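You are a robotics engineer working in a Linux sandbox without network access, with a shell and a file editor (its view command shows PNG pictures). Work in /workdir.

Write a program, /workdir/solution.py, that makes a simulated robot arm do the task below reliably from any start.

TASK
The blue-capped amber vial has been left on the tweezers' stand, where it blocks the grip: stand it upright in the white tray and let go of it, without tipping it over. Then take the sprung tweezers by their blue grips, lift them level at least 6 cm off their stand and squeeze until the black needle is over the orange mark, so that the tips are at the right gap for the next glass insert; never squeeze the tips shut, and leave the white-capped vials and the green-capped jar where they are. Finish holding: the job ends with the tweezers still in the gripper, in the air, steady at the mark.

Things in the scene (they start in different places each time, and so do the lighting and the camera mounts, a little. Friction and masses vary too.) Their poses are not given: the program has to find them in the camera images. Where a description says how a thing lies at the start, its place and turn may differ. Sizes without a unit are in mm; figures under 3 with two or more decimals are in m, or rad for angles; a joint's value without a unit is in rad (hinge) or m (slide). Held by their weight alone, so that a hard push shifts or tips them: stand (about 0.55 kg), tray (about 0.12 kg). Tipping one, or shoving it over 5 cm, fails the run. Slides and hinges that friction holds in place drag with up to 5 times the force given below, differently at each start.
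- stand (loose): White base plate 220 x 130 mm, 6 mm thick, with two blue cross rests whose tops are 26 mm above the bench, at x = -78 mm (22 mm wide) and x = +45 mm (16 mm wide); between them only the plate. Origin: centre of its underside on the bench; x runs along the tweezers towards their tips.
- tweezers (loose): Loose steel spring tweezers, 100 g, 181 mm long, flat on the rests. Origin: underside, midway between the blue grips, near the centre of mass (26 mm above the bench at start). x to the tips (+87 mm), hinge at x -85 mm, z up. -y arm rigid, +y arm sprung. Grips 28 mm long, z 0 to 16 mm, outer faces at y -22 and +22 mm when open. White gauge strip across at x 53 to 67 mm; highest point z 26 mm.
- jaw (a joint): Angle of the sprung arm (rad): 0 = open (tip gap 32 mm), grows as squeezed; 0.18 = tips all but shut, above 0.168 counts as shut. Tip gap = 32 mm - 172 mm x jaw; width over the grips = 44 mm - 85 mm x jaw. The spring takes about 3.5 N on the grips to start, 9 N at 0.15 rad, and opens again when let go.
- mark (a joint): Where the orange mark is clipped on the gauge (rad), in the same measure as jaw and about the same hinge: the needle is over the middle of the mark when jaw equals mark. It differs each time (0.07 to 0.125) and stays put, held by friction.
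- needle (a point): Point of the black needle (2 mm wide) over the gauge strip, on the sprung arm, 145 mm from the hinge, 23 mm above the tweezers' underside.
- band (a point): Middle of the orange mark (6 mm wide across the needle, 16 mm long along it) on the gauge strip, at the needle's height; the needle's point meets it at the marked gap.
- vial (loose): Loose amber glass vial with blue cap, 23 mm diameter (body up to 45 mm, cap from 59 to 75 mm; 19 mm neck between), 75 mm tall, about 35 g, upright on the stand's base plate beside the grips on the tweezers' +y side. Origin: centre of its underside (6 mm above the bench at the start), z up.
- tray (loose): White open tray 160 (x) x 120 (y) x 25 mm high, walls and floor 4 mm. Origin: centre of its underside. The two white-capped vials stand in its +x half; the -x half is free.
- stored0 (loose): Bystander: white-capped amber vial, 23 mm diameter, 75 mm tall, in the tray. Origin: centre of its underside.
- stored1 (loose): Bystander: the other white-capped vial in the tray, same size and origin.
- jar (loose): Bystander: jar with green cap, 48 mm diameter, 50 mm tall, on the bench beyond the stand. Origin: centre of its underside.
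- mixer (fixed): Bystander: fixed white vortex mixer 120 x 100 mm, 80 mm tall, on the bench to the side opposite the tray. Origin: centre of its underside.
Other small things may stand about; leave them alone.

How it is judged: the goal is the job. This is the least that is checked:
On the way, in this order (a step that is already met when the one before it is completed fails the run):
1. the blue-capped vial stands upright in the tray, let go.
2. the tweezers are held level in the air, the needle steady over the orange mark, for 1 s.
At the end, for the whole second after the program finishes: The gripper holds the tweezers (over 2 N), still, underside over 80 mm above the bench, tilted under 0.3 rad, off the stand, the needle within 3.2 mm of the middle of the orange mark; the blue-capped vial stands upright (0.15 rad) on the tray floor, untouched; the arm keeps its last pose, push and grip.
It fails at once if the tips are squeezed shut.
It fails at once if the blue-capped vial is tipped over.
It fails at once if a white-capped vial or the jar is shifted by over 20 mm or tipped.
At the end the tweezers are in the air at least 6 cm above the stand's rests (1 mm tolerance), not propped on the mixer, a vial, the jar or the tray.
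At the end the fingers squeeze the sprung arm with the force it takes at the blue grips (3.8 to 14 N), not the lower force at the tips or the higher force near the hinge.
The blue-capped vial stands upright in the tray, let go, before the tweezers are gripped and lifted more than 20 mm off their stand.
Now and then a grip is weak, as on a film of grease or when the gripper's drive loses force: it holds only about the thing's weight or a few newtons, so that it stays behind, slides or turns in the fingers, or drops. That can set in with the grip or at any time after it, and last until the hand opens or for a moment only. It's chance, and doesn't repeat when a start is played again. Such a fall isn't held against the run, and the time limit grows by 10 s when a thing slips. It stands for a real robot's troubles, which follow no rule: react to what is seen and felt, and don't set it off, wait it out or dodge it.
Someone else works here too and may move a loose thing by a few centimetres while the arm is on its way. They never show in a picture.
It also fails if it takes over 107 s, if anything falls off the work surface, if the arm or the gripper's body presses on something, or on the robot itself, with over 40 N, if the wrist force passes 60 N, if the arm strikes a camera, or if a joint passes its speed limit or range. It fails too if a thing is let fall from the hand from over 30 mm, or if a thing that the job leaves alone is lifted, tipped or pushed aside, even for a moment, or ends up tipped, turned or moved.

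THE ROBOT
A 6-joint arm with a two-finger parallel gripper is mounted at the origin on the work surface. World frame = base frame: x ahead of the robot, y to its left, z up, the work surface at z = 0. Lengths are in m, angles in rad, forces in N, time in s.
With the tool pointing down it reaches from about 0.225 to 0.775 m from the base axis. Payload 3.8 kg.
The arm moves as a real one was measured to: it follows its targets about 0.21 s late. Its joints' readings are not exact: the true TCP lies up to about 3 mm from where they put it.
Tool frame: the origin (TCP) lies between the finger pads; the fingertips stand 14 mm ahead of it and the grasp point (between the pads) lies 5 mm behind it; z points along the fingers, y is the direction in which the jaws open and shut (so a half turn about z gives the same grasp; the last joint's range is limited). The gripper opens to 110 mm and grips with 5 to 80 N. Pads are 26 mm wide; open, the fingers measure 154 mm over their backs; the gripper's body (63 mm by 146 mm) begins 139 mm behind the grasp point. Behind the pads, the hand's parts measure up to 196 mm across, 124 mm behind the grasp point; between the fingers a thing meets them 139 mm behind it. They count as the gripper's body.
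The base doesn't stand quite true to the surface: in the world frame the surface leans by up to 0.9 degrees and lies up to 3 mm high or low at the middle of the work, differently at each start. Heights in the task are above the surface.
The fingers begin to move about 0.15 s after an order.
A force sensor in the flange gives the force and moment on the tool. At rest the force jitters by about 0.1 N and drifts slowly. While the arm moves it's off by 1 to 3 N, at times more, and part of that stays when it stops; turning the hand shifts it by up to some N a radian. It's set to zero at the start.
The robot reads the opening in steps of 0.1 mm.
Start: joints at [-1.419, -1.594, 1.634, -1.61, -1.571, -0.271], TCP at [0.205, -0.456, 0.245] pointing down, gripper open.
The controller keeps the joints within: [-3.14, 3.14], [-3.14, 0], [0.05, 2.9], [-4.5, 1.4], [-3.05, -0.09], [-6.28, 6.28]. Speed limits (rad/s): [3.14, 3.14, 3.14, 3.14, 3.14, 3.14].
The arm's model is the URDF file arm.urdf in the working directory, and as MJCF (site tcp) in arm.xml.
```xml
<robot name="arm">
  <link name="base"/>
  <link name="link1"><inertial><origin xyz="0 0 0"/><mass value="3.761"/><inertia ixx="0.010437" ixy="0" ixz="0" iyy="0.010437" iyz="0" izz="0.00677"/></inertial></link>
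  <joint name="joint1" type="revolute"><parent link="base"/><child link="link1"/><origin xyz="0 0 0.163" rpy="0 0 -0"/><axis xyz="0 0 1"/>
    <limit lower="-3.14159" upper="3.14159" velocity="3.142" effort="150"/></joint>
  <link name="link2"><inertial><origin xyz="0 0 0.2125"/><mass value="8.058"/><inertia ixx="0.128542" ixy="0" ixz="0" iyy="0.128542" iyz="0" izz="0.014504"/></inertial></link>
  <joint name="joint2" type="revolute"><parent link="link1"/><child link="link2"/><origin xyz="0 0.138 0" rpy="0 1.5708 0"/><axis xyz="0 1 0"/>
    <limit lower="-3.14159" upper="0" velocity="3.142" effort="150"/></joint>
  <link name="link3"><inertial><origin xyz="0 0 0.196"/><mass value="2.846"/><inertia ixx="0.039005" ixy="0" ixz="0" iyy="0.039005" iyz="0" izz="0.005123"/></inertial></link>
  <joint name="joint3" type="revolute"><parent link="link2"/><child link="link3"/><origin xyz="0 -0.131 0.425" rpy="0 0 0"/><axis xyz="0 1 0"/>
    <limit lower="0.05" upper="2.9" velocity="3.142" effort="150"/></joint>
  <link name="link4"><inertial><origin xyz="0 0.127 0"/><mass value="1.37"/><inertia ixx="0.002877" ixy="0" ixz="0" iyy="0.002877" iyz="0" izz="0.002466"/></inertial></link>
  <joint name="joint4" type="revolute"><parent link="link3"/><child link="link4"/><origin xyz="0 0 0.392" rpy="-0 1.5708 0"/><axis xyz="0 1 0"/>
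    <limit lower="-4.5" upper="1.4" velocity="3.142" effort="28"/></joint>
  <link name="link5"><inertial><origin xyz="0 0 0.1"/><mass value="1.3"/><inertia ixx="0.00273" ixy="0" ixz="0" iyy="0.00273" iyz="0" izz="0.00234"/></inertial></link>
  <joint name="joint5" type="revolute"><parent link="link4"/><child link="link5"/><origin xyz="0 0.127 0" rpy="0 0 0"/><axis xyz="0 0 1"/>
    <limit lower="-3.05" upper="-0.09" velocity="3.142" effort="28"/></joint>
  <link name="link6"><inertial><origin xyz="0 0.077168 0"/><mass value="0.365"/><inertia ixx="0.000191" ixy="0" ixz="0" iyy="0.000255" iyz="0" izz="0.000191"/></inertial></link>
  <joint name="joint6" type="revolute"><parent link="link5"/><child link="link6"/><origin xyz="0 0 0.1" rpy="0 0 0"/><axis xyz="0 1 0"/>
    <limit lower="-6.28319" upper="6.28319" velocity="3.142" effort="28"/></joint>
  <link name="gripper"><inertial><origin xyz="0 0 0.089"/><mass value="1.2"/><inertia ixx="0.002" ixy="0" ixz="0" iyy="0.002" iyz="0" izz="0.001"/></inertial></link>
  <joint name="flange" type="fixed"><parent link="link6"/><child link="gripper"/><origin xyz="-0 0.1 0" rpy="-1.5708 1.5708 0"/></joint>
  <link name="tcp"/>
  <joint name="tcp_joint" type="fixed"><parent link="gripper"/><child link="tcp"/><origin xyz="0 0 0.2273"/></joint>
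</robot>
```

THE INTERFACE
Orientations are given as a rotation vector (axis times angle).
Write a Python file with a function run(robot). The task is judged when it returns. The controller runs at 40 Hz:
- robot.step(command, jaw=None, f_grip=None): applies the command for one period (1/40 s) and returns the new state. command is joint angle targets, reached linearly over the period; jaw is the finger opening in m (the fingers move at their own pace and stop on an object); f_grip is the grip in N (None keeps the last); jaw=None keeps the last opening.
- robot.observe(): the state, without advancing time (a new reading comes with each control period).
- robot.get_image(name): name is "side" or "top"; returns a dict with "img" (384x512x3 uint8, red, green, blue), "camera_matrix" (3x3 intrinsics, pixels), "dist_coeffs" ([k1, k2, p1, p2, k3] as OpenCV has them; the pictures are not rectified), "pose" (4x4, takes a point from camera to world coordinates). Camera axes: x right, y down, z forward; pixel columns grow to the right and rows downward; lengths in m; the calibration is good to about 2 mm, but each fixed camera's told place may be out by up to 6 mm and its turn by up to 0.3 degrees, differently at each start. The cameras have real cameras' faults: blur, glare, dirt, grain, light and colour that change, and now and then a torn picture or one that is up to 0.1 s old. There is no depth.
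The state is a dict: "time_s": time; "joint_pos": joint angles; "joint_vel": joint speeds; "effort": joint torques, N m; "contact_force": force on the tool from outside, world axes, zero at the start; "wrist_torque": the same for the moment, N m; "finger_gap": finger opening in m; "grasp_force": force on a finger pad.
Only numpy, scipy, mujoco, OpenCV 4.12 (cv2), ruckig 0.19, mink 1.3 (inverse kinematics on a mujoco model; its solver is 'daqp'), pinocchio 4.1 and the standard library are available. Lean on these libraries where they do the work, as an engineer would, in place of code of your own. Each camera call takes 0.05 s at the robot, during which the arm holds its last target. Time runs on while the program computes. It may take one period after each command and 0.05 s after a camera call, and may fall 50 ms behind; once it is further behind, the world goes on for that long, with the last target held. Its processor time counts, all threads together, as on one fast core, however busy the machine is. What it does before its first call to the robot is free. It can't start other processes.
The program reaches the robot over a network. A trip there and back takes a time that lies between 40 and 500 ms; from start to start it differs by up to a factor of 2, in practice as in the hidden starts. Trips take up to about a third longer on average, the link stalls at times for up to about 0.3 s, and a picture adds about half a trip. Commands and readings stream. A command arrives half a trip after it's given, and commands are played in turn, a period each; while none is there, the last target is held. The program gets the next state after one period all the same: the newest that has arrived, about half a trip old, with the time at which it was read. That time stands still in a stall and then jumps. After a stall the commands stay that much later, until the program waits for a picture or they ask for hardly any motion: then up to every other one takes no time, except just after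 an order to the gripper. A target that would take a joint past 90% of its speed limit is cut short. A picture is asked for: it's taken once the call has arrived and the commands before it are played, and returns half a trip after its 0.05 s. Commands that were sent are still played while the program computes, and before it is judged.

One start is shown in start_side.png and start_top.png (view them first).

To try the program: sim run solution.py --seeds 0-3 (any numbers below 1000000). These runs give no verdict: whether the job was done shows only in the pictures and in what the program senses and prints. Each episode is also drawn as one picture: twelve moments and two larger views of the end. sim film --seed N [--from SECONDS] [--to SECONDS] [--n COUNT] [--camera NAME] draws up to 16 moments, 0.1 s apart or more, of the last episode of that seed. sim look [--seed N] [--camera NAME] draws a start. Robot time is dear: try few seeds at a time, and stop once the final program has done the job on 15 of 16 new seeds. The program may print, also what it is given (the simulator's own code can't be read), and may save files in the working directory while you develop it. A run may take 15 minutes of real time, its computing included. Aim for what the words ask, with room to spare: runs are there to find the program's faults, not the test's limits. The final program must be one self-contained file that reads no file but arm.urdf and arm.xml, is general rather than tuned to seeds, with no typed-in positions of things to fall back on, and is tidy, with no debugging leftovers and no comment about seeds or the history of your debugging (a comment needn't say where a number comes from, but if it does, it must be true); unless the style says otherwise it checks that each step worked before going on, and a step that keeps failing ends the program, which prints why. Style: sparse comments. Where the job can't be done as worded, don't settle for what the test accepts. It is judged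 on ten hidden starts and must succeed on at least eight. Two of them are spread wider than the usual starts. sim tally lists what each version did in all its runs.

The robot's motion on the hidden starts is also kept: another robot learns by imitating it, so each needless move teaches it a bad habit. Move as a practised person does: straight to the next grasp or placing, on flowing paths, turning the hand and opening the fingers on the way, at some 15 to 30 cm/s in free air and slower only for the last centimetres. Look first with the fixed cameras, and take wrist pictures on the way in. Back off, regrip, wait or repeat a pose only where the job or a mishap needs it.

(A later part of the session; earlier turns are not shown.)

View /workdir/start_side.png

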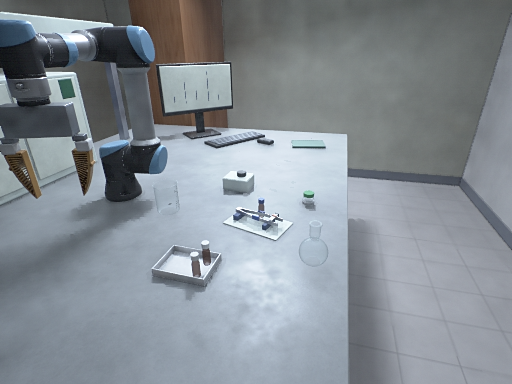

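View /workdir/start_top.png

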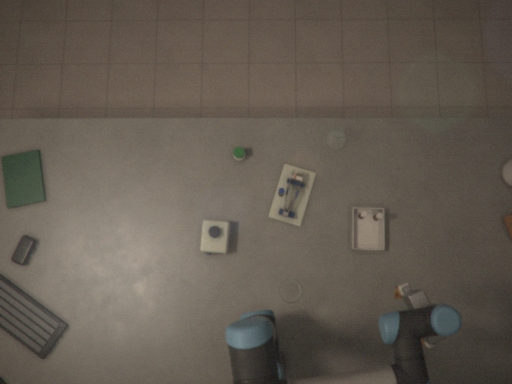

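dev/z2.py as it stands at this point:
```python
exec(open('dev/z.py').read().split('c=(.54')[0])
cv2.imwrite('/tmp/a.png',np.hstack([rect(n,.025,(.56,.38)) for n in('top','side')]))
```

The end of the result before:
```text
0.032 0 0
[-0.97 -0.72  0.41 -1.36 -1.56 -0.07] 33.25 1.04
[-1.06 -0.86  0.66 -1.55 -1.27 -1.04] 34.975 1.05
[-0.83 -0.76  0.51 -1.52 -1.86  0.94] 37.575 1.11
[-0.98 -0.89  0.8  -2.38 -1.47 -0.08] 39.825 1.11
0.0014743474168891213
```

```bash
cd /workdir; sim run dev/explore.py --seeds 1 --film; ls pics
```

```text
seed 1: ran (55.34 s, 0.32 s of it while the program computed)
  peaks (forces smoothed over 0.04 s; joint_speed as a share of its limit): {'wrist_N': 21.44, 'joint_speed': 0.35}
  printed:
    place z 0.06024999999999997
    0.042 0.042053999999999994 4.324161459953757
    0.04 0.040118999999999995 5.043507326990948
    0.038 0.038313 5.740982647694182
    0.036 0.03612 6.594603674238897
    0.034 0.034185 7.385778976299804
    0.032 0.03225 8.222300658868242
seed 1 drawn, picture: /workdir/pics/film_3_1.png
1 run
film_3_1.png
```

View /workdir/pics/film_3_1.png

```bash
cd /workdir; cp data/explore.pkl data/explore1.pkl; cat > dev/v.py <<'E'
import pickle,cv2,numpy as np
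log,pics=pickle.load(open('data/explore1.pkl','rb'))
def crop(d,h,z,off=(0,0,0)):
    P=np.linalg.inv(d['pose']); p=d['camera_matrix']@(P[:3,:3]@(d['u'][:3]+off)+P[:3,3]); c=p[:2]/p[2]
    im=cv2.getRectSubPix(d['img'],(2*h,2*h),tuple(np.round(c)+.5))[...,::-1]
    im=cv2.resize(im,(z,z),interpolation=cv2.INTER_CUBIC); cv2.putText(im,d['tag'],(5,20),0,.7,(0,0,255),2); return im
def grid(ims,n):
    ims=ims+[ims[0]*0]*(-len(ims)%n); return np.vstack([np.hstack(ims[i:i+n]) for i in range(0,len(ims),n)])
S={}
for d in pics: S.setdefault((d['tag'],d['name']),d)
cv2.imwrite('/tmp/a.png',grid([crop(S[t,'side'],48,576) for t in 'gap42 gap36 gap32 near1 near2 near3'.split()],3))
cv2.imwrite('/tmp/b.png',grid([crop(S[t,n],45,450) for n in ('top','side') for t in 'vialhover vialdown vialgrip trayhover twhover twdown twgrip twup'.split()],4))
E
python dev/v.py
```

View /tmp/a.png

View /tmp/b.png

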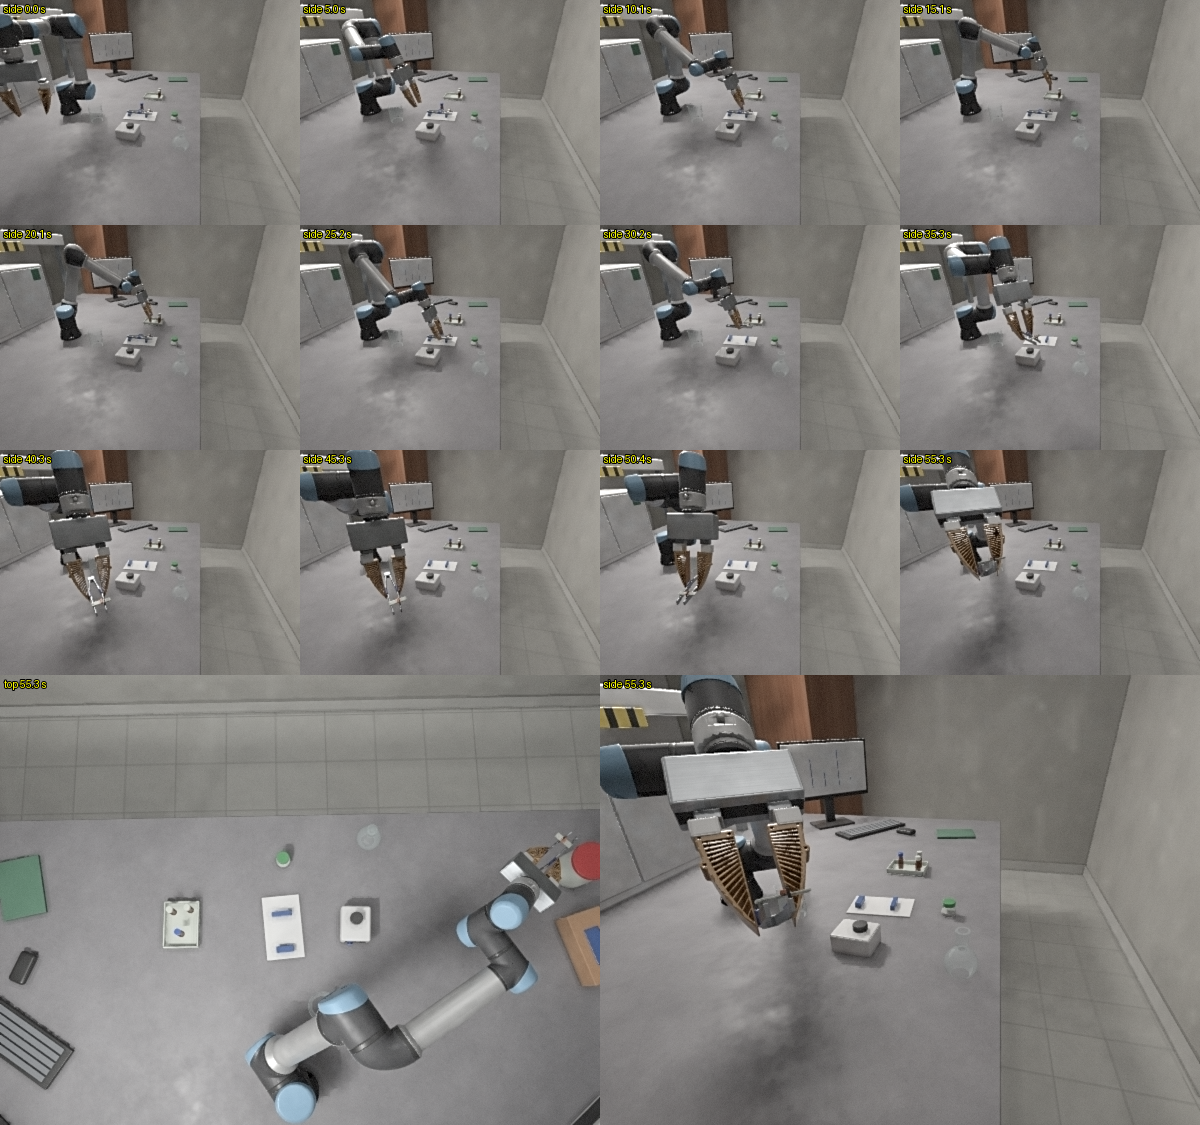

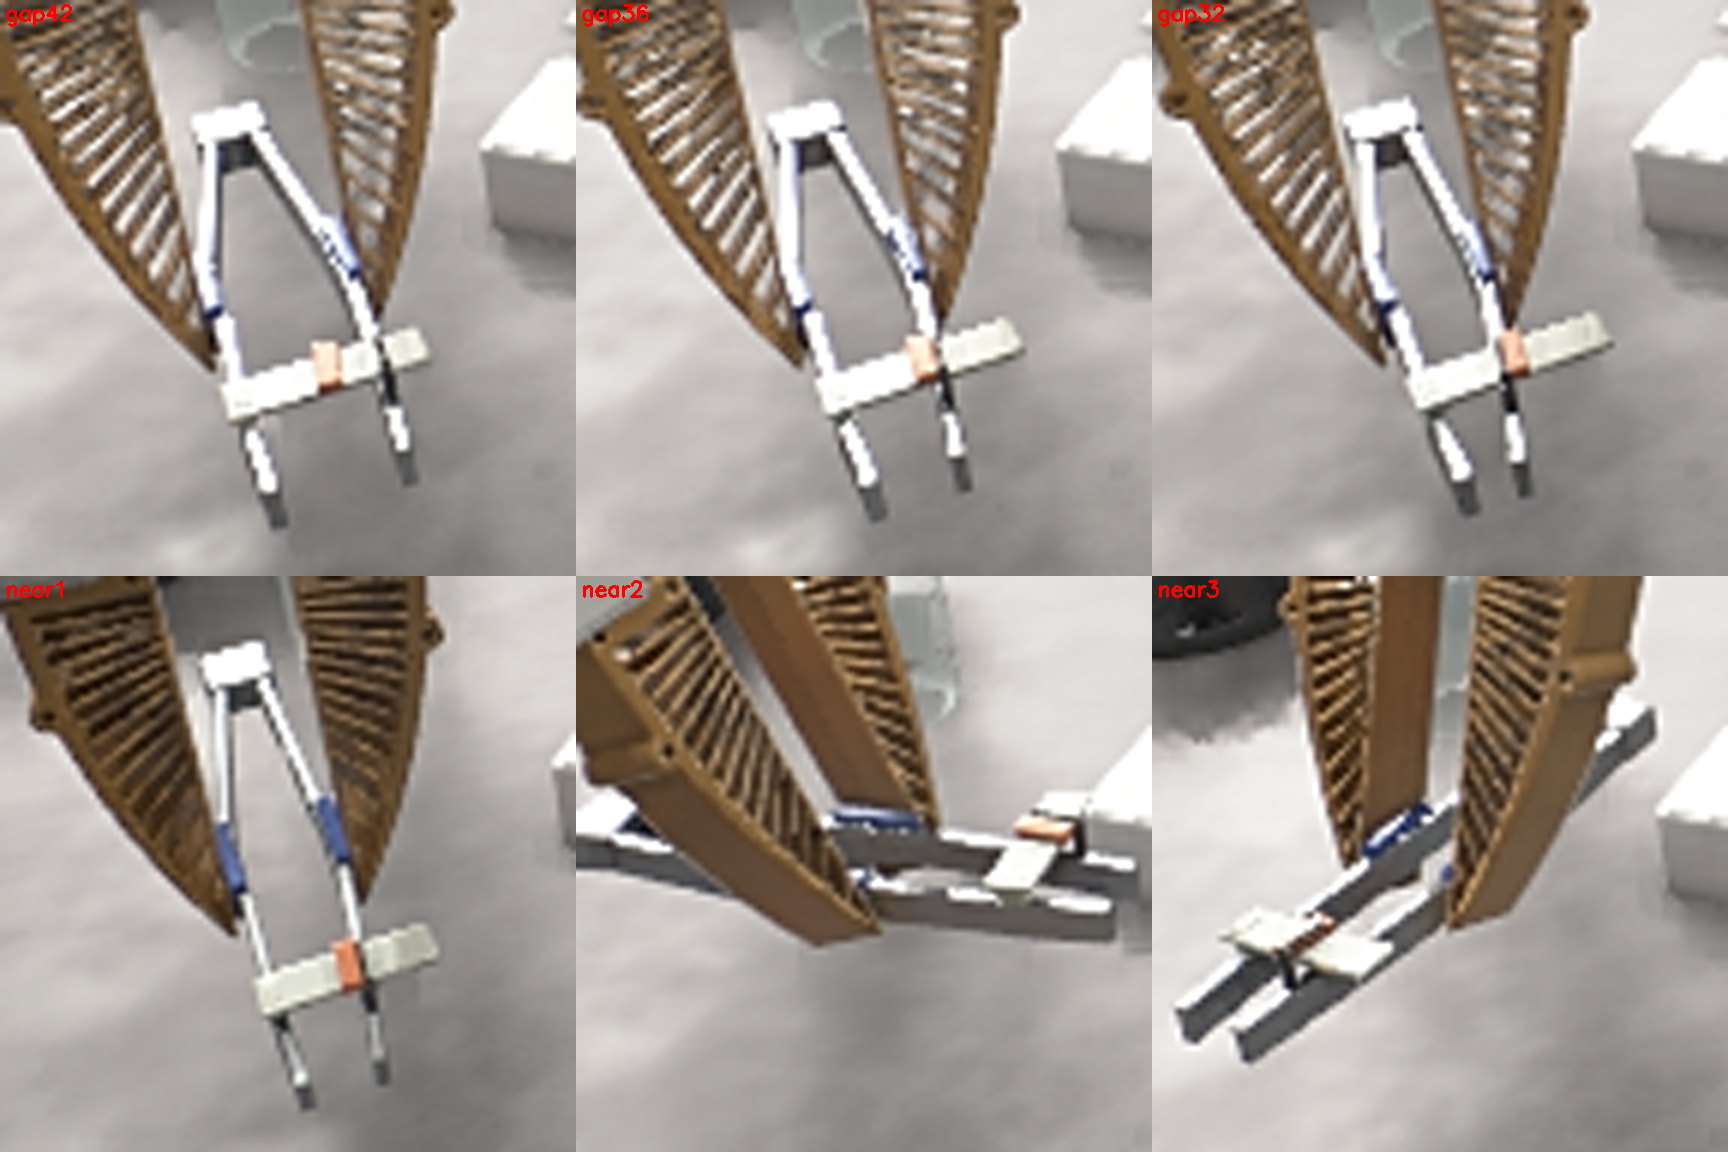

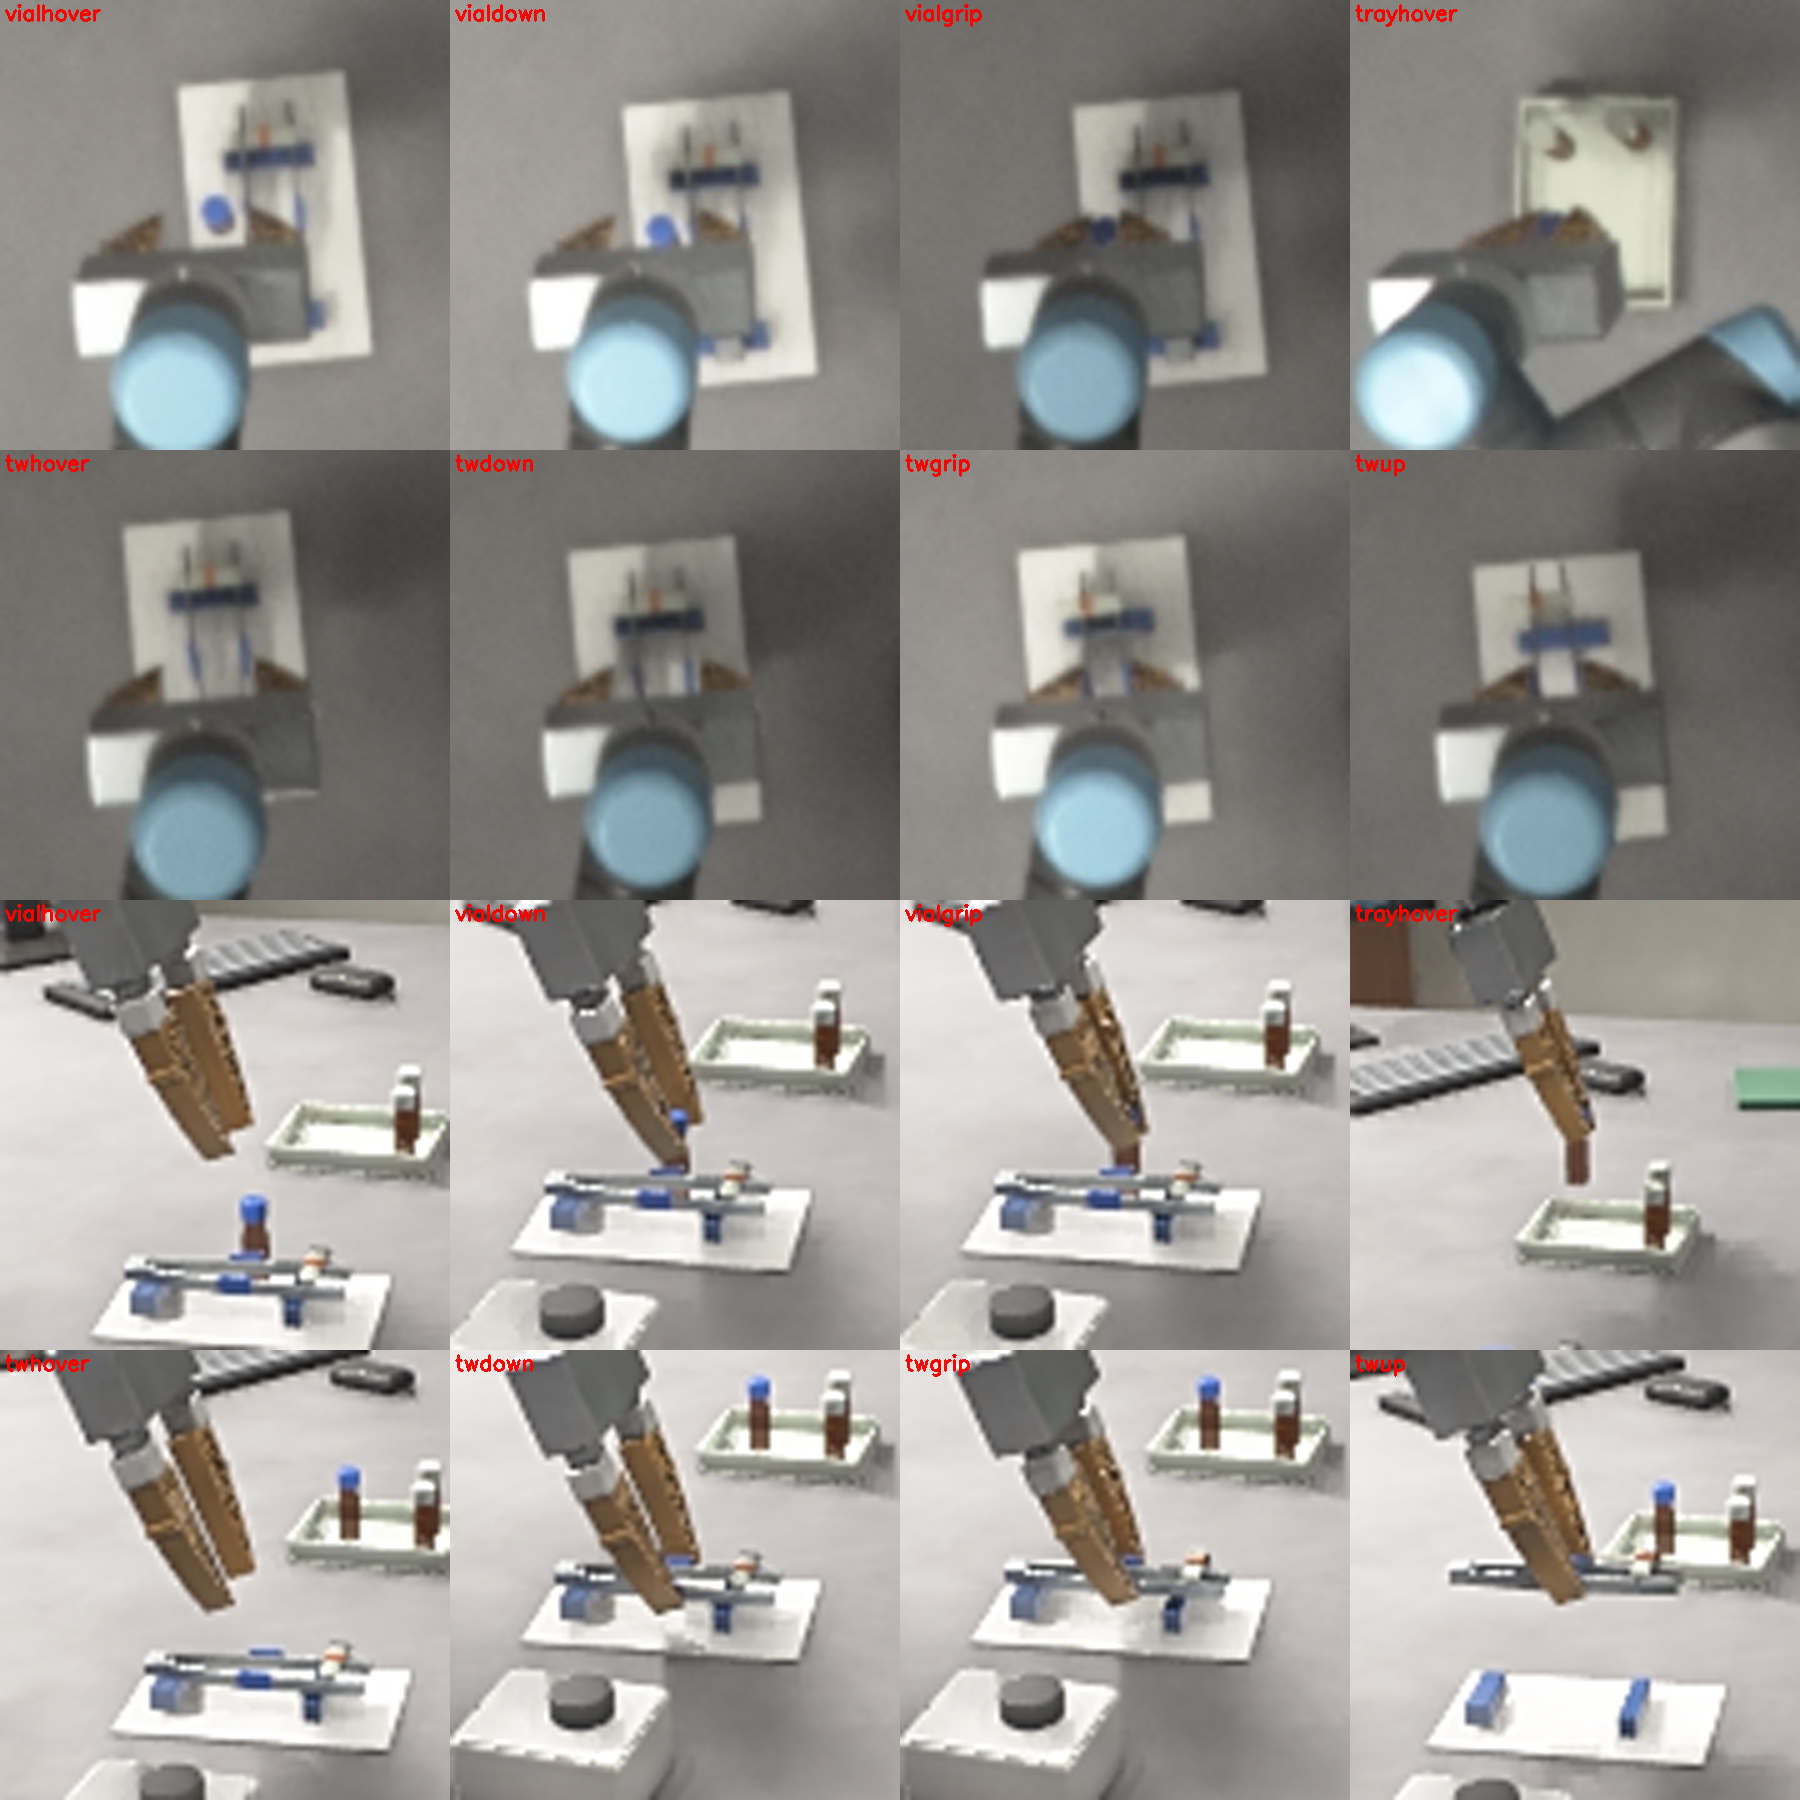

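```bash
cd /workdir; python -c "import matplotlib" ; cat > dev/l.py <<'E'
import pickle,numpy as np,mujoco
np.set_printoptions(precision=2,suppress=True,linewidth=160)
log,pics=pickle.load(open('data/explore1.pkl','rb'))
m=mujoco.MjModel.from_xml_path('arm.xml');d=mujoco.MjData(m)
def fk(q): d.qpos[:]=q; mujoco.mj_kinematics(m,d); return d.site_xpos[0].copy()
for i,s in enumerate(log):
    if s['tag'] in('vdown','vclose','vplace','vopen','tclose','tlift') and i%4==0 and s['time_s']<31:
        print(s['tag'],'%.2f'%s['time_s'],'zc %.1f'%(s['u'][2]*1e3),(fk(s['joint_pos'])-s['u'][:3])*1e3,s['contact_force'],s['wrist_torque'],'%.1f %.1f %.1f'%((s['jaw'] or 0)*1e3,s['finger_gap']*1e3,s['grasp_force']))
for p in pics: print(p['tag'],p['name'],(fk(p['state']['joint_pos'])-p['u'][:3])*1e3,p['state']['time_s'],p['state']['finger_gap'],p['state']['contact_force'])
E
python dev/l.py
```

```text
vdown 6.83 zc 139.4 [-0.2   0.    0.64] [-0.33  5.66  1.26] [ 0.03  0.92 -0.07] 60.0 60.0 0.0
vdown 6.95 zc 135.0 [-1.53  0.    5.  ] [-0.18  5.83  1.18] [ 0.03  0.95 -0.09] 60.0 60.0 0.0
vdown 7.03 zc 126.4 [-4.14 -0.   13.58] [-0.09  5.76  1.21] [ 0.04  0.95 -0.06] 60.0 60.0 0.0
vdown 7.16 zc 116.9 [-7.05  0.   23.09] [-0.3   5.78  1.06] [ 0.02  0.95 -0.06] 60.0 60.0 0.0
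vdown 7.26 zc 107.3 [-9.67  0.   31.95] [-0.4   5.47  1.69] [ 0.03  0.95 -0.07] 60.0 60.0 0.0
vdown 7.35 zc 97.7 [-11.66  -0.02  38.72] [-0.4   4.93  2.33] [ 0.01  0.93 -0.06] 60.0 60.0 0.0
vdown 7.46 zc 88.2 [-12.59  -0.01  41.8 ] [-0.09  5.63  2.1 ] [ 0.02  0.95 -0.08] 60.0 60.0 0.0
vdown 7.55 zc 78.7 [-13.31  -0.02  44.23] [0.05 5.14 1.71] [ 0.02  0.94 -0.07] 60.0 60.0 0.0
vdown 7.64 zc 71.1 [-13.19  -0.02  43.88] [0.76 5.07 2.23] [ 0.04  0.96 -0.06] 60.0 60.0 0.0
vdown 7.75 zc 68.2 [-11.02  -0.03  36.77] [0.58 4.63 2.75] [ 0.02  0.95 -0.07] 60.0 60.0 0.0
vdown 7.87 zc 68.0 [-7.72 -0.03 25.98] [0.51 5.51 1.28] [ 0.03  0.92 -0.08] 60.0 60.0 0.0
vdown 7.96 zc 68.0 [-5.13 -0.03 17.41] [1.42 5.49 2.  ] [ 0.02  0.94 -0.08] 60.0 60.0 0.0
vdown 8.06 zc 68.0 [-2.78 -0.03  9.32] [-0.25  6.8   1.33] [ 0.02  0.94 -0.09] 60.0 60.0 0.0
vdown 8.17 zc 68.0 [-1.25 -0.02  3.82] [1.11 5.76 1.37] [ 0.03  0.96 -0.07] 60.0 60.0 0.0
vclose 9.08 zc 68.0 [ 0. -0.  0.] [-0.2   5.61  1.93] [ 0.04  0.95 -0.08] 57.2 60.0 0.0
vclose 9.21 zc 68.0 [ 0. -0.  0.] [-0.28  5.51  1.94] [ 0.02  0.93 -0.07] 53.6 60.0 0.0
vclose 9.29 zc 68.0 [-0.    0.01  0.  ] [-0.32  5.86  1.96] [ 0.04  0.96 -0.06] 49.9 60.0 0.0
vclose 9.41 zc 68.0 [-0. -0. -0.] [-0.09  5.68  2.19] [ 0.03  0.95 -0.08] 46.2 60.0 0.0
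vclose 9.51 zc 68.0 [-0.    0.01  0.  ] [-0.17  5.53  1.91] [ 0.03  0.96 -0.08] 42.6 58.8 0.0
vclose 9.59 zc 68.0 [-0. -0. -0.] [-0.09  5.56  1.96] [ 0.02  0.94 -0.07] 38.9 56.2 0.0
vclose 9.72 zc 68.0 [ 0. -0.  0.] [0.04 5.53 1.97] [ 0.03  0.95 -0.08] 35.2 51.7 0.0
vclose 9.80 zc 68.0 [ 0. -0.  0.] [-0.26  5.55  2.08] [ 0.02  0.95 -0.09] 31.5 48.8 0.0
vclose 9.92 zc 68.0 [ 0. -0.  0.] [-0.21  5.42  1.95] [ 0.04  0.95 -0.09] 27.9 44.4 0.0
vclose 10.01 zc 68.0 [ 0. -0.  0.] [-0.16  5.58  1.91] [ 0.02  0.94 -0.06] 24.2 41.2 0.0
vclose 10.12 zc 68.0 [-0.    0.01 -0.01] [-0.19  5.54  1.78] [ 0.03  0.94 -0.08] 20.5 37.2 0.0
vclose 10.21 zc 68.0 [-0. -0. -0.] [-0.21  5.68  2.09] [ 0.03  0.97 -0.08] 16.8 33.8 0.0
vclose 10.29 zc 68.0 [-0.  0.  0.] [0.03 5.57 1.93] [ 0.01  0.94 -0.07] 15.0 30.7 0.0
vclose 10.42 zc 68.0 [-0.   -0.01  0.  ] [-0.04  5.69  2.01] [ 0.02  0.93 -0.09] 15.0 26.1 0.0
vclose 10.48 zc 68.0 [ 0.   -0.01  0.01] [-0.19  5.53  2.23] [ 0.02  0.95 -0.08] 15.0 23.7 0.0
vclose 10.62 zc 68.0 [ 0.01 -0.01  0.01] [0.04 5.7  2.05] [ 0.01  0.95 -0.07] 15.0 20.1 15.0
vclose 10.71 zc 68.0 [ 0.01 -0.01  0.01] [0.05 5.55 1.92] [ 0.01  0.93 -0.08] 15.0 20.1 15.0
vclose 10.78 zc 68.0 [ 0.01 -0.01  0.01] [-0.03  5.68  1.86] [ 0.    0.92 -0.09] 15.0 20.1 15.0
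vplace 15.32 zc 124.9 [-0.03 -0.02  0.02] [0.64 5.83 1.  ] [ 0.02  0.97 -0.07] 15.0 20.1 15.0
vplace 15.43 zc 122.8 [-0.03 -0.01  2.19] [0.7  5.61 1.1 ] [ 0.02  0.98 -0.06] 15.0 20.1 15.0
vplace 15.53 zc 115.6 [-0.03 -0.02  9.33] [0.53 5.69 0.97] [ 0.01  0.99 -0.08] 15.0 20.1 15.0
vplace 15.65 zc 105.8 [-0.02 -0.01 19.13] [0.56 5.63 0.99] [ 0.01  0.98 -0.07] 15.0 20.1 15.0
vplace 15.72 zc 95.8 [-0.02  0.01 28.97] [0.56 5.75 1.12] [ 0.02  0.97 -0.07] 15.0 20.1 15.0
vplace 15.83 zc 86.5 [ 0.01  0.02 36.97] [-0.    5.67  1.24] [ 0.02  0.98 -0.08] 15.0 20.1 15.0
vplace 15.93 zc 81.0 [ 0.07  0.05 38.75] [-0.03  5.75  2.29] [ 0.03  0.98 -0.09] 15.0 20.1 15.0
vplace 16.03 zc 80.0 [ 0.1   0.07 32.98] [-0.78  5.04  1.82] [ 0.01  0.97 -0.06] 15.0 20.1 15.0
vplace 16.15 zc 80.0 [ 0.1   0.06 22.71] [0.26 5.38 0.75] [ 0.03  0.98 -0.08] 15.0 20.1 15.0
vplace 16.24 zc 80.0 [ 0.06  0.04 14.44] [0.28 6.49 1.13] [ 0.03  1.   -0.1 ] 15.0 20.1 15.0
vplace 16.34 zc 80.0 [-0.04 -0.02  7.16] [0.48 5.02 0.98] [ 0.02  1.03 -0.09] 15.0 20.1 15.0
vplace 16.44 zc 80.0 [-0.08 -0.04  2.99] [0.28 5.69 1.11] [-0.01  1.02 -0.08] 15.0 20.1 15.0
vplace 16.53 zc 80.0 [-0.07 -0.04  1.25] [0.16 6.15 1.07] [ 0.04  1.   -0.07] 15.0 20.1 15.0
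vplace 16.64 zc 79.2 [-0.05 -0.03  1.17] [0.4  6.04 1.54] [ 0.03  1.01 -0.1 ] 15.0 20.1 15.0
vplace 16.74 zc 78.2 [-0.05 -0.02  1.87] [0.06 5.94 1.86] [ 0.02  1.02 -0.09] 15.0 20.1 15.0
vplace 16.82 zc 77.2 [-0.04 -0.01  2.78] [-0.24  5.58  1.67] [ 0.03  1.02 -0.07] 15.0 20.1 15.0
vplace 16.91 zc 76.2 [-0.03 -0.01  3.7 ] [-0.08  5.65  1.52] [ 0.03  1.01 -0.08] 15.0 20.1 15.0
vplace 17.04 zc 75.2 [-0.02 -0.01  4.13] [-0.18  5.41  1.8 ] [ 0.02  1.   -0.07] 15.0 20.1 15.0
vplace 17.13 zc 74.2 [-0.03 -0.01  4.41] [-0.27  6.    1.89] [ 0.02  1.   -0.07] 15.0 20.1 15.0
vplace 17.24 zc 73.2 [-0.03 -0.01  4.41] [0.18 6.21 1.38] [ 0.02  1.   -0.09] 15.0 20.1 15.0
vplace 17.33 zc 72.2 [-0.03 -0.02  4.53] [0.14 5.73 0.9 ] [ 0.02  0.99 -0.09] 15.0 20.1 15.0
vplace 17.43 zc 71.2 [-0.04 -0.01  4.66] [0.46 5.59 1.08] [ 0.02  0.98 -0.07] 15.0 20.1 15.0
vplace 17.52 zc 70.2 [-0.03 -0.02  4.78] [0.75 5.46 1.24] [ 0.03  0.99 -0.07] 15.0 20.1 15.0
vplace 17.63 zc 69.2 [-0.03 -0.01  4.63] [0.35 5.93 1.19] [ 0.02  0.99 -0.08] 15.0 20.1 15.0
vplace 17.73 zc 68.2 [-0.03 -0.01  4.72] [0.46 6.61 1.15] [ 0.03  0.99 -0.1 ] 15.0 20.1 15.0
vplace 17.83 zc 67.2 [-0.03 -0.01  4.63] [0.44 6.69 1.75] [ 0.03  1.02 -0.08] 15.0 20.1 15.0
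vplace 17.93 zc 66.2 [-0.04 -0.01  4.63] [0.22 6.54 1.66] [ 0.03  1.   -0.07] 15.0 20.1 15.0
vplace 18.03 zc 65.2 [-0.03 -0.01  4.64] [0.04 6.13 1.39] [ 0.02  1.01 -0.08] 15.0 20.1 15.0
vplace 18.12 zc 64.2 [-0.03 -0.01  4.81] [0.75 5.31 1.56] [ 0.02  0.98 -0.11] 15.0 20.1 15.0
vplace 18.24 zc 63.2 [-0.03 -0.01  4.55] [0.59 5.05 1.9 ] [ 0.02  1.   -0.08] 15.0 20.1 15.0
vplace 18.34 zc 62.2 [-0.04 -0.01  4.56] [0.57 5.22 1.91] [ 0.02  0.99 -0.06] 15.0 20.1 15.0
vplace 18.43 zc 61.2 [-0.04 -0.01  4.73] [-0.01  5.43  1.68] [ 0.02  1.   -0.07] 15.0 20.1 15.0
vplace 18.53 zc 60.2 [ 0.03 -0.    4.76] [-0.05  5.1   4.84] [-0.07  0.66 -0.1 ] 15.0 20.1 15.0
vplace 18.64 zc 60.2 [0.55 0.11 4.45] [0.4  4.36 9.79] [-0.29  0.11 -0.16] 15.0 20.1 15.0
vplace 18.73 zc 60.2 [0.89 0.19 4.15] [ 0.38  3.84 12.67] [-0.33 -0.26 -0.19] 15.0 20.1 15.0
vplace 18.84 zc 60.2 [1.32 0.33 3.66] [ 0.24  3.93 17.32] [-0.37 -0.76 -0.2 ] 15.0 20.1 15.1
vplace 18.94 zc 60.2 [1.64 0.44 3.32] [ 0.28  3.15 20.64] [-0.41 -1.14 -0.23] 15.0 20.3 15.2
vplace 19.04 zc 60.2 [1.83 0.5  3.17] [ 0.27  2.95 21.94] [-0.43 -1.26 -0.23] 15.0 20.3 15.2
vopen 19.14 zc 60.2 [1.91 0.53 3.11] [ 0.31  2.88 22.78] [-0.45 -1.35 -0.24] 65.0 20.3 15.2
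vopen 19.22 zc 60.2 [1.95 0.54 3.1 ] [ 0.21  2.78 22.97] [-0.46 -1.35 -0.24] 65.0 20.3 15.2
vopen 19.33 zc 60.2 [1.96 0.55 3.09] [ 0.12  2.92 23.15] [-0.45 -1.35 -0.25] 65.0 20.3 15.2
vopen 19.43 zc 60.2 [1.97 0.54 3.08] [ 0.19  2.98 23.13] [-0.47 -1.37 -0.25] 65.0 20.3 15.2
vopen 19.53 zc 60.2 [1.97 0.55 3.08] [ 0.4   2.92 23.14] [-0.46 -1.37 -0.24] 65.0 20.3 15.2
vopen 19.63 zc 60.2 [0.13 0.05 0.47] [-0.03  5.62  0.98] [ 0.    1.05 -0.09] 65.0 43.1 0.0
vopen 19.74 zc 60.2 [-0.    0.    0.04] [-0.26  5.48  1.84] [ 0.03  0.95 -0.08] 65.0 62.7 0.0
vopen 19.82 zc 60.2 [ 0.   -0.    0.01] [-0.2   5.61  1.71] [ 0.03  0.96 -0.07] 65.0 64.5 0.0
vopen 19.94 zc 60.3 [ 0.    0.   -0.01] [-0.12  5.55  1.58] [ 0.03  0.94 -0.08] 65.0 65.0 0.0
vopen 20.03 zc 61.5 [ 0.24 -0.   -1.28] [-0.17  5.44  1.75] [ 0.04  0.97 -0.07] 65.0 65.0 0.0
vopen 20.13 zc 67.7 [ 1.4  -0.   -7.45] [-0.22  5.37  1.76] [ 0.03  0.95 -0.08] 65.0 65.0 0.0
vopen 20.24 zc 81.0 [  3.9   -0.   -20.71] [-0.22  5.37  1.57] [ 0.01  0.96 -0.07] 65.0 65.0 0.0
vopen 20.34 zc 98.5 [  7.14  -0.01 -38.14] [-0.02  5.76  1.34] [ 0.03  0.94 -0.08] 65.0 65.0 0.0
vopen 20.43 zc 116.4 [ 10.23  -0.05 -54.87] [0.75 5.72 0.17] [ 0.04  0.95 -0.06] 65.0 65.0 0.0
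vopen 20.54 zc 130.7 [ 11.89  -0.09 -64.03] [1.45 5.5  1.56] [ 0.03  0.96 -0.08] 65.0 65.0 0.0
vopen 20.63 zc 138.1 [ 11.71  -0.06 -62.86] [0.46 4.57 0.42] [ 0.02  0.97 -0.07] 65.0 65.0 0.0
vopen 20.73 zc 139.9 [  9.67   0.05 -51.04] [0.45 5.74 0.86] [ 0.02  0.95 -0.1 ] 65.0 65.0 0.0
vopen 20.84 zc 140.0 [  6.67   0.27 -33.83] [0.78 5.18 1.1 ] [ 0.01  0.93 -0.07] 65.0 65.0 0.0
vopen 20.94 zc 139.8 [  4.04   2.5  -19.12] [0.37 6.1  1.82] [ 0.03  0.92 -0.1 ] 65.0 65.0 0.0
vopen 21.04 zc 139.1 [ 1.99 10.53 -8.33] [-0.28  5.08  2.14] [ 0.02  0.92 -0.07] 65.0 65.0 0.0
vopen 21.13 zc 137.7 [ 0.68 26.39 -1.93] [0.25 5.58 1.11] [ 0.02  0.93 -0.06] 65.0 65.0 0.0
vopen 21.24 zc 135.7 [-0.25 49.58  2.73] [0.97 5.84 1.32] [ 0.05  0.92 -0.09] 65.0 65.0 0.0
vopen 21.34 zc 133.2 [-0.91 76.04  5.95] [0.26 6.59 1.38] [ 0.14  0.96 -0.05] 65.0 65.0 0.0
vopen 21.44 zc 130.7 [-1.33 99.36  8.32] [0.39 6.4  1.35] [ 0.18  0.93 -0.  ] 65.0 65.0 0.0
vopen 21.55 zc 128.1 [ -1.42 114.95   9.87] [0.44 7.51 1.95] [ 0.19  0.94 -0.01] 65.0 65.0 0.0
vopen 21.60 zc 125.5 [ -1.6  135.49  11.71] [-0.58  6.15  1.67] [ 0.2   0.96 -0.02] 65.0 65.0 0.0
vopen 21.73 zc 122.9 [ -1.15 133.59  11.7 ] [0.94 5.62 2.97] [ 0.1   0.95 -0.06] 65.0 65.0 0.0
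vopen 21.84 zc 120.4 [ -0.86 133.36  11.78] [0.75 6.12 2.08] [ 0.07  0.94 -0.07] 65.0 65.0 0.0
vopen 21.93 zc 117.8 [ -0.83 139.03  12.28] [-0.25  5.37  0.71] [ 0.04  0.94 -0.07] 65.0 65.0 0.0
vopen 22.04 zc 115.2 [ -0.68 134.01  11.84] [0.76 5.69 1.86] [ 0.05  0.95 -0.09] 65.0 65.0 0.0
vopen 22.14 zc 113.0 [ -0.62 130.32  11.48] [1.2  6.88 0.91] [ 0.03  0.95 -0.09] 65.0 65.0 0.0
vopen 22.24 zc 111.3 [ -0.48 119.59  10.5 ] [1.35 6.21 1.98] [ 0.03  0.94 -0.09] 65.0 65.0 0.0
vopen 22.32 zc 110.4 [ -0.33 108.38   9.49] [0.94 4.68 1.63] [-0.07  0.93 -0.11] 65.0 65.0 0.0
vopen 22.44 zc 110.0 [ 0.01 76.99  6.7 ] [1.39 4.87 2.26] [-0.03  0.94 -0.1 ] 65.0 65.0 0.0
vopen 22.54 zc 110.0 [ 0.23 51.52  4.45] [0.91 5.33 1.4 ] [-0.1   0.91 -0.14] 65.0 65.0 0.0
vopen 22.64 zc 110.0 [ 0.29 30.18  2.58] [0.11 4.14 2.25] [-0.15  0.94 -0.15] 65.0 65.0 0.0
vopen 22.74 zc 110.0 [ 0.28 15.23  1.35] [0.9  4.32 1.43] [-0.15  0.9  -0.16] 65.0 65.0 0.0
vopen 22.85 zc 110.0 [0.12 6.24 0.51] [0.79 5.46 1.33] [-0.09  0.92 -0.13] 65.0 65.0 0.0
tclose 26.07 zc 32.0 [0. 0. 0.] [0.71 5.99 1.66] [ 0.01  0.94 -0.08] 63.5 65.0 0.0
tclose 26.18 zc 32.0 [-0.01  0.01 -0.01] [0.66 6.11 1.55] [ 0.04  0.94 -0.08] 61.6 65.0 0.0
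tclose 26.26 zc 32.0 [ 0. -0.  0.] [0.71 6.15 1.51] [ 0.02  0.94 -0.09] 59.6 65.0 0.0
tclose 26.35 zc 32.0 [-0. -0. -0.] [0.7  5.94 1.68] [ 0.02  0.92 -0.07] 57.6 65.0 0.0
tclose 26.48 zc 32.0 [ 0. -0. -0.] [0.75 5.99 1.71] [ 0.03  0.93 -0.08] 55.7 63.9 0.0
tclose 26.58 zc 32.0 [-0.01  0.01 -0.01] [0.7  6.01 1.62] [ 0.02  0.92 -0.08] 53.7 62.2 0.0
tclose 26.68 zc 32.0 [-0.  0. -0.] [0.65 6.09 1.75] [ 0.04  0.93 -0.1 ] 51.7 60.2 0.0
tclose 26.78 zc 32.0 [-0.    0.01 -0.  ] [0.63 6.15 1.53] [ 0.03  0.94 -0.08] 49.8 58.3 0.0
tclose 26.80 zc 32.0 [-0. -0. -0.] [0.46 5.84 1.67] [ 0.02  0.94 -0.08] 47.8 57.9 0.0
tclose 26.94 zc 32.0 [-0.  0. -0.] [0.54 6.01 1.4 ] [ 0.02  0.94 -0.09] 45.8 55.2 0.0
tclose 27.09 zc 32.0 [ 0.01 -0.03  0.01] [0.63 5.88 1.46] [-0.03  0.91 -0.09] 43.9 52.2 0.1
tclose 27.18 zc 32.0 [ 0.01 -0.03  0.  ] [0.56 5.65 1.46] [-0.05  0.9  -0.11] 41.9 51.3 0.1
tclose 27.28 zc 32.0 [ 0.02 -0.04  0.02] [0.5  5.55 1.43] [-0.06  0.92 -0.1 ] 39.9 50.4 0.1
tclose 27.38 zc 32.0 [ 0.01 -0.03  0.01] [0.58 5.73 1.37] [-0.04  0.9  -0.08] 38.0 48.8 0.1
tclose 27.47 zc 32.0 [ 0.01 -0.03  0.01] [0.49 5.7  1.44] [-0.04  0.91 -0.11] 36.0 47.1 0.1
tclose 27.57 zc 32.0 [ 0.02 -0.02  0.02] [0.61 5.83 1.55] [-0.03  0.91 -0.08] 36.0 44.9 1.9
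tclose 27.69 zc 32.0 [ 0.01 -0.02  0.01] [0.55 5.96 1.6 ] [ 0.01  0.89 -0.1 ] 36.0 42.7 4.3
tclose 27.77 zc 32.0 [ 0.02 -0.02  0.02] [0.54 5.81 1.58] [-0.03  0.88 -0.1 ] 36.0 41.0 4.9
tclose 27.88 zc 32.0 [ 0.02 -0.02  0.02] [0.89 5.98 1.58] [-0.03  0.9  -0.08] 36.0 39.0 5.7
tclose 27.99 zc 32.0 [ 0.02 -0.02  0.02] [0.69 5.96 1.58] [-0.02  0.92 -0.11] 36.0 36.9 6.5
tlift 29.02 zc 32.0 [ 0.02 -0.03  0.01] [0.77 5.8  1.47] [-0.01  0.89 -0.11] 36.0 36.1 6.8
tlift 29.12 zc 33.3 [ 0.01 -0.02 -1.29] [0.74 5.93 1.47] [-0.04  0.9  -0.1 ] 36.0 36.1 6.8
tlift 29.22 zc 39.6 [ 0.02 -0.03 -7.53] [0.73 5.83 1.56] [-0.04  0.89 -0.11] 36.0 36.1 6.8
tlift 29.32 zc 51.9 [  0.02  -0.03 -19.85] [0.82 5.79 1.43] [-0.05  0.89 -0.1 ] 36.0 36.1 6.8
tlift 29.42 zc 66.7 [ -0.03  -0.   -34.62] [0.73 6.03 0.46] [ 0.01  1.   -0.08] 36.0 36.1 6.6
tlift 29.48 zc 81.7 [ -0.14   0.02 -49.32] [0.72 6.26 0.33] [ 0.03  1.05 -0.09] 36.0 36.1 6.6
tlift 29.62 zc 96.7 [ -0.25   0.03 -59.49] [ 0.54  5.05 -0.52] [-0.01  1.09 -0.07] 36.0 36.1 6.6
tlift 29.71 zc 110.9 [ -0.17   0.01 -66.77] [ 1.05  5.08 -0.24] [-0.02  1.07 -0.08] 36.0 36.1 6.6
tlift 29.81 zc 121.0 [  0.04  -0.04 -65.15] [ 0.11  5.33 -0.52] [-0.    1.04 -0.08] 36.0 36.1 6.6
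tlift 29.92 zc 124.6 [  0.24  -0.07 -54.03] [-0.06  4.81  0.54] [ 0.02  1.05 -0.07] 36.0 36.1 6.6
tlift 30.02 zc 125.0 [  0.34  -0.09 -39.94] [0.57 5.35 0.08] [ 0.    1.04 -0.06] 36.0 36.1 6.6
tlift 30.12 zc 125.0 [  0.41  -0.09 -25.72] [-0.06  5.91  0.67] [ 0.02  1.   -0.08] 36.0 36.1 6.6
tlift 30.23 zc 125.0 [  0.41  -0.09 -13.04] [0.94 6.42 0.63] [ 0.02  0.99 -0.09] 36.0 36.1 6.6
tlift 30.32 zc 125.0 [ 0.29 -0.06 -6.3 ] [-0.16  5.79  0.56] [ 0.01  1.02 -0.08] 36.0 36.1 6.6
start top [-0.    0.    0.01] 0.275 0.110553 [-0.12 -0.06 -0.24]
start side [0. 0. 0.] 0.6333 0.110553 [-0.08  0.17 -0.03]
m1 top [-0.1  -0.05  0.01] 3.075 0.059985 [-0.25  5.54  1.7 ]
m1 side [-0. -0.  0.] 3.5 0.059985 [-0.1   5.83  1.48]
vialhover top [-0.04 -0.12  0.01] 6.3417 0.059985 [-0.6   5.81  1.18]
vialhover side [-0.  0. -0.] 6.7583 0.059985 [-0.4   5.76  1.42]
vialdown top [-0.02  0.    0.07] 8.6 0.059985 [-0.12  5.71  1.77]
vialdown side [-0.    0.01 -0.  ] 9.0 0.059985 [-0.08  5.53  2.1 ]
vialgrip top [ 0.   -0.01  0.  ] 11.275 0.020124 [-0.14  5.55  1.93]
vialgrip side [ 0.   -0.02  0.  ] 11.7083 0.020124 [0.1  5.5  1.93]
trayhover top [-0.03 -0.13 -0.06] 14.85 0.020124 [0.59 5.87 1.2 ]
trayhover side [-0.03 -0.01 -0.05] 15.2833 0.020124 [0.47 5.52 0.92]
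twhover top [0.   0.1  0.01] 23.2917 0.06501599999999999 [0.54 6.41 1.95]
twhover side [ 0. -0.  0.] 23.6833 0.06501599999999999 [0.34 6.62 1.76]
twdown top [-0.03  0.01  0.06] 25.5917 0.06501599999999999 [0.39 6.09 1.65]
twdown side [ 0. -0.  0.] 25.9833 0.06501599999999999 [0.63 6.11 1.52]
twgrip top [ 0.01 -0.03  0.01] 28.5833 0.03612 [0.87 5.75 1.32]
twgrip side [ 0.02 -0.03  0.02] 28.9833 0.03612 [0.8  5.82 1.49]
twup top [-0.07  0.01 -0.23] 30.7583 0.03612 [ 0.95  6.44 -0.13]
twup side [-0.09  0.02 -0.13] 31.1667 0.03612 [ 0.96  6.37 -0.  ]
twup top [-0.09  0.01 -0.13] 31.5917 0.03612 [0.9  6.48 0.1 ]
near0 side [-0.03  0.12 -0.24] 36.775 0.03612 [ 0.58  2.39 -0.04]
near0 side [-0.02  0.05 -0.22] 37.175 0.03612 [0.52 2.17 0.21]
near0 top [-0.03  0.04 -0.22] 37.5917 0.03612 [0.37 2.32 0.1 ]
gap42 side [-0.03  0.04 -0.21] 38.6833 0.042053999999999994 [0.53 2.17 0.04]
gap40 side [-0.03  0.04 -0.22] 39.775 0.040118999999999995 [0.51 2.23 0.27]
gap38 side [-0.03  0.04 -0.21] 40.8667 0.038183999999999996 [0.53 2.1  0.  ]
gap36 side [-0.02  0.05 -0.21] 41.8833 0.03612 [0.54 2.26 0.2 ]
gap34 side [-0.03  0.04 -0.21] 42.925 0.034185 [0.35 2.2  0.35]
gap32 side [-0.03  0.04 -0.21] 44.0167 0.03225 [0.44 2.52 0.22]
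near1 side [ 0.07 -0.06 -0.13] 45.9833 0.03612 [ 0.54  0.99 -0.37]
near2 side [-0.05  0.02 -0.19] 48.2167 0.03612 [1.33 5.64 0.96]
near3 side [ 0.01  0.03 -0.2 ] 51.225 0.03612 [-2.37  1.29  0.6 ]
near4 side [-0.03  0.03 -0.35] 53.925 0.03612 [-2.49  4.77  1.47]
Traceback (most recent call last):
  File "<string>", line 1, in <module>
    import matplotlib
ModuleNotFoundError: No module named 'matplotlib'
```

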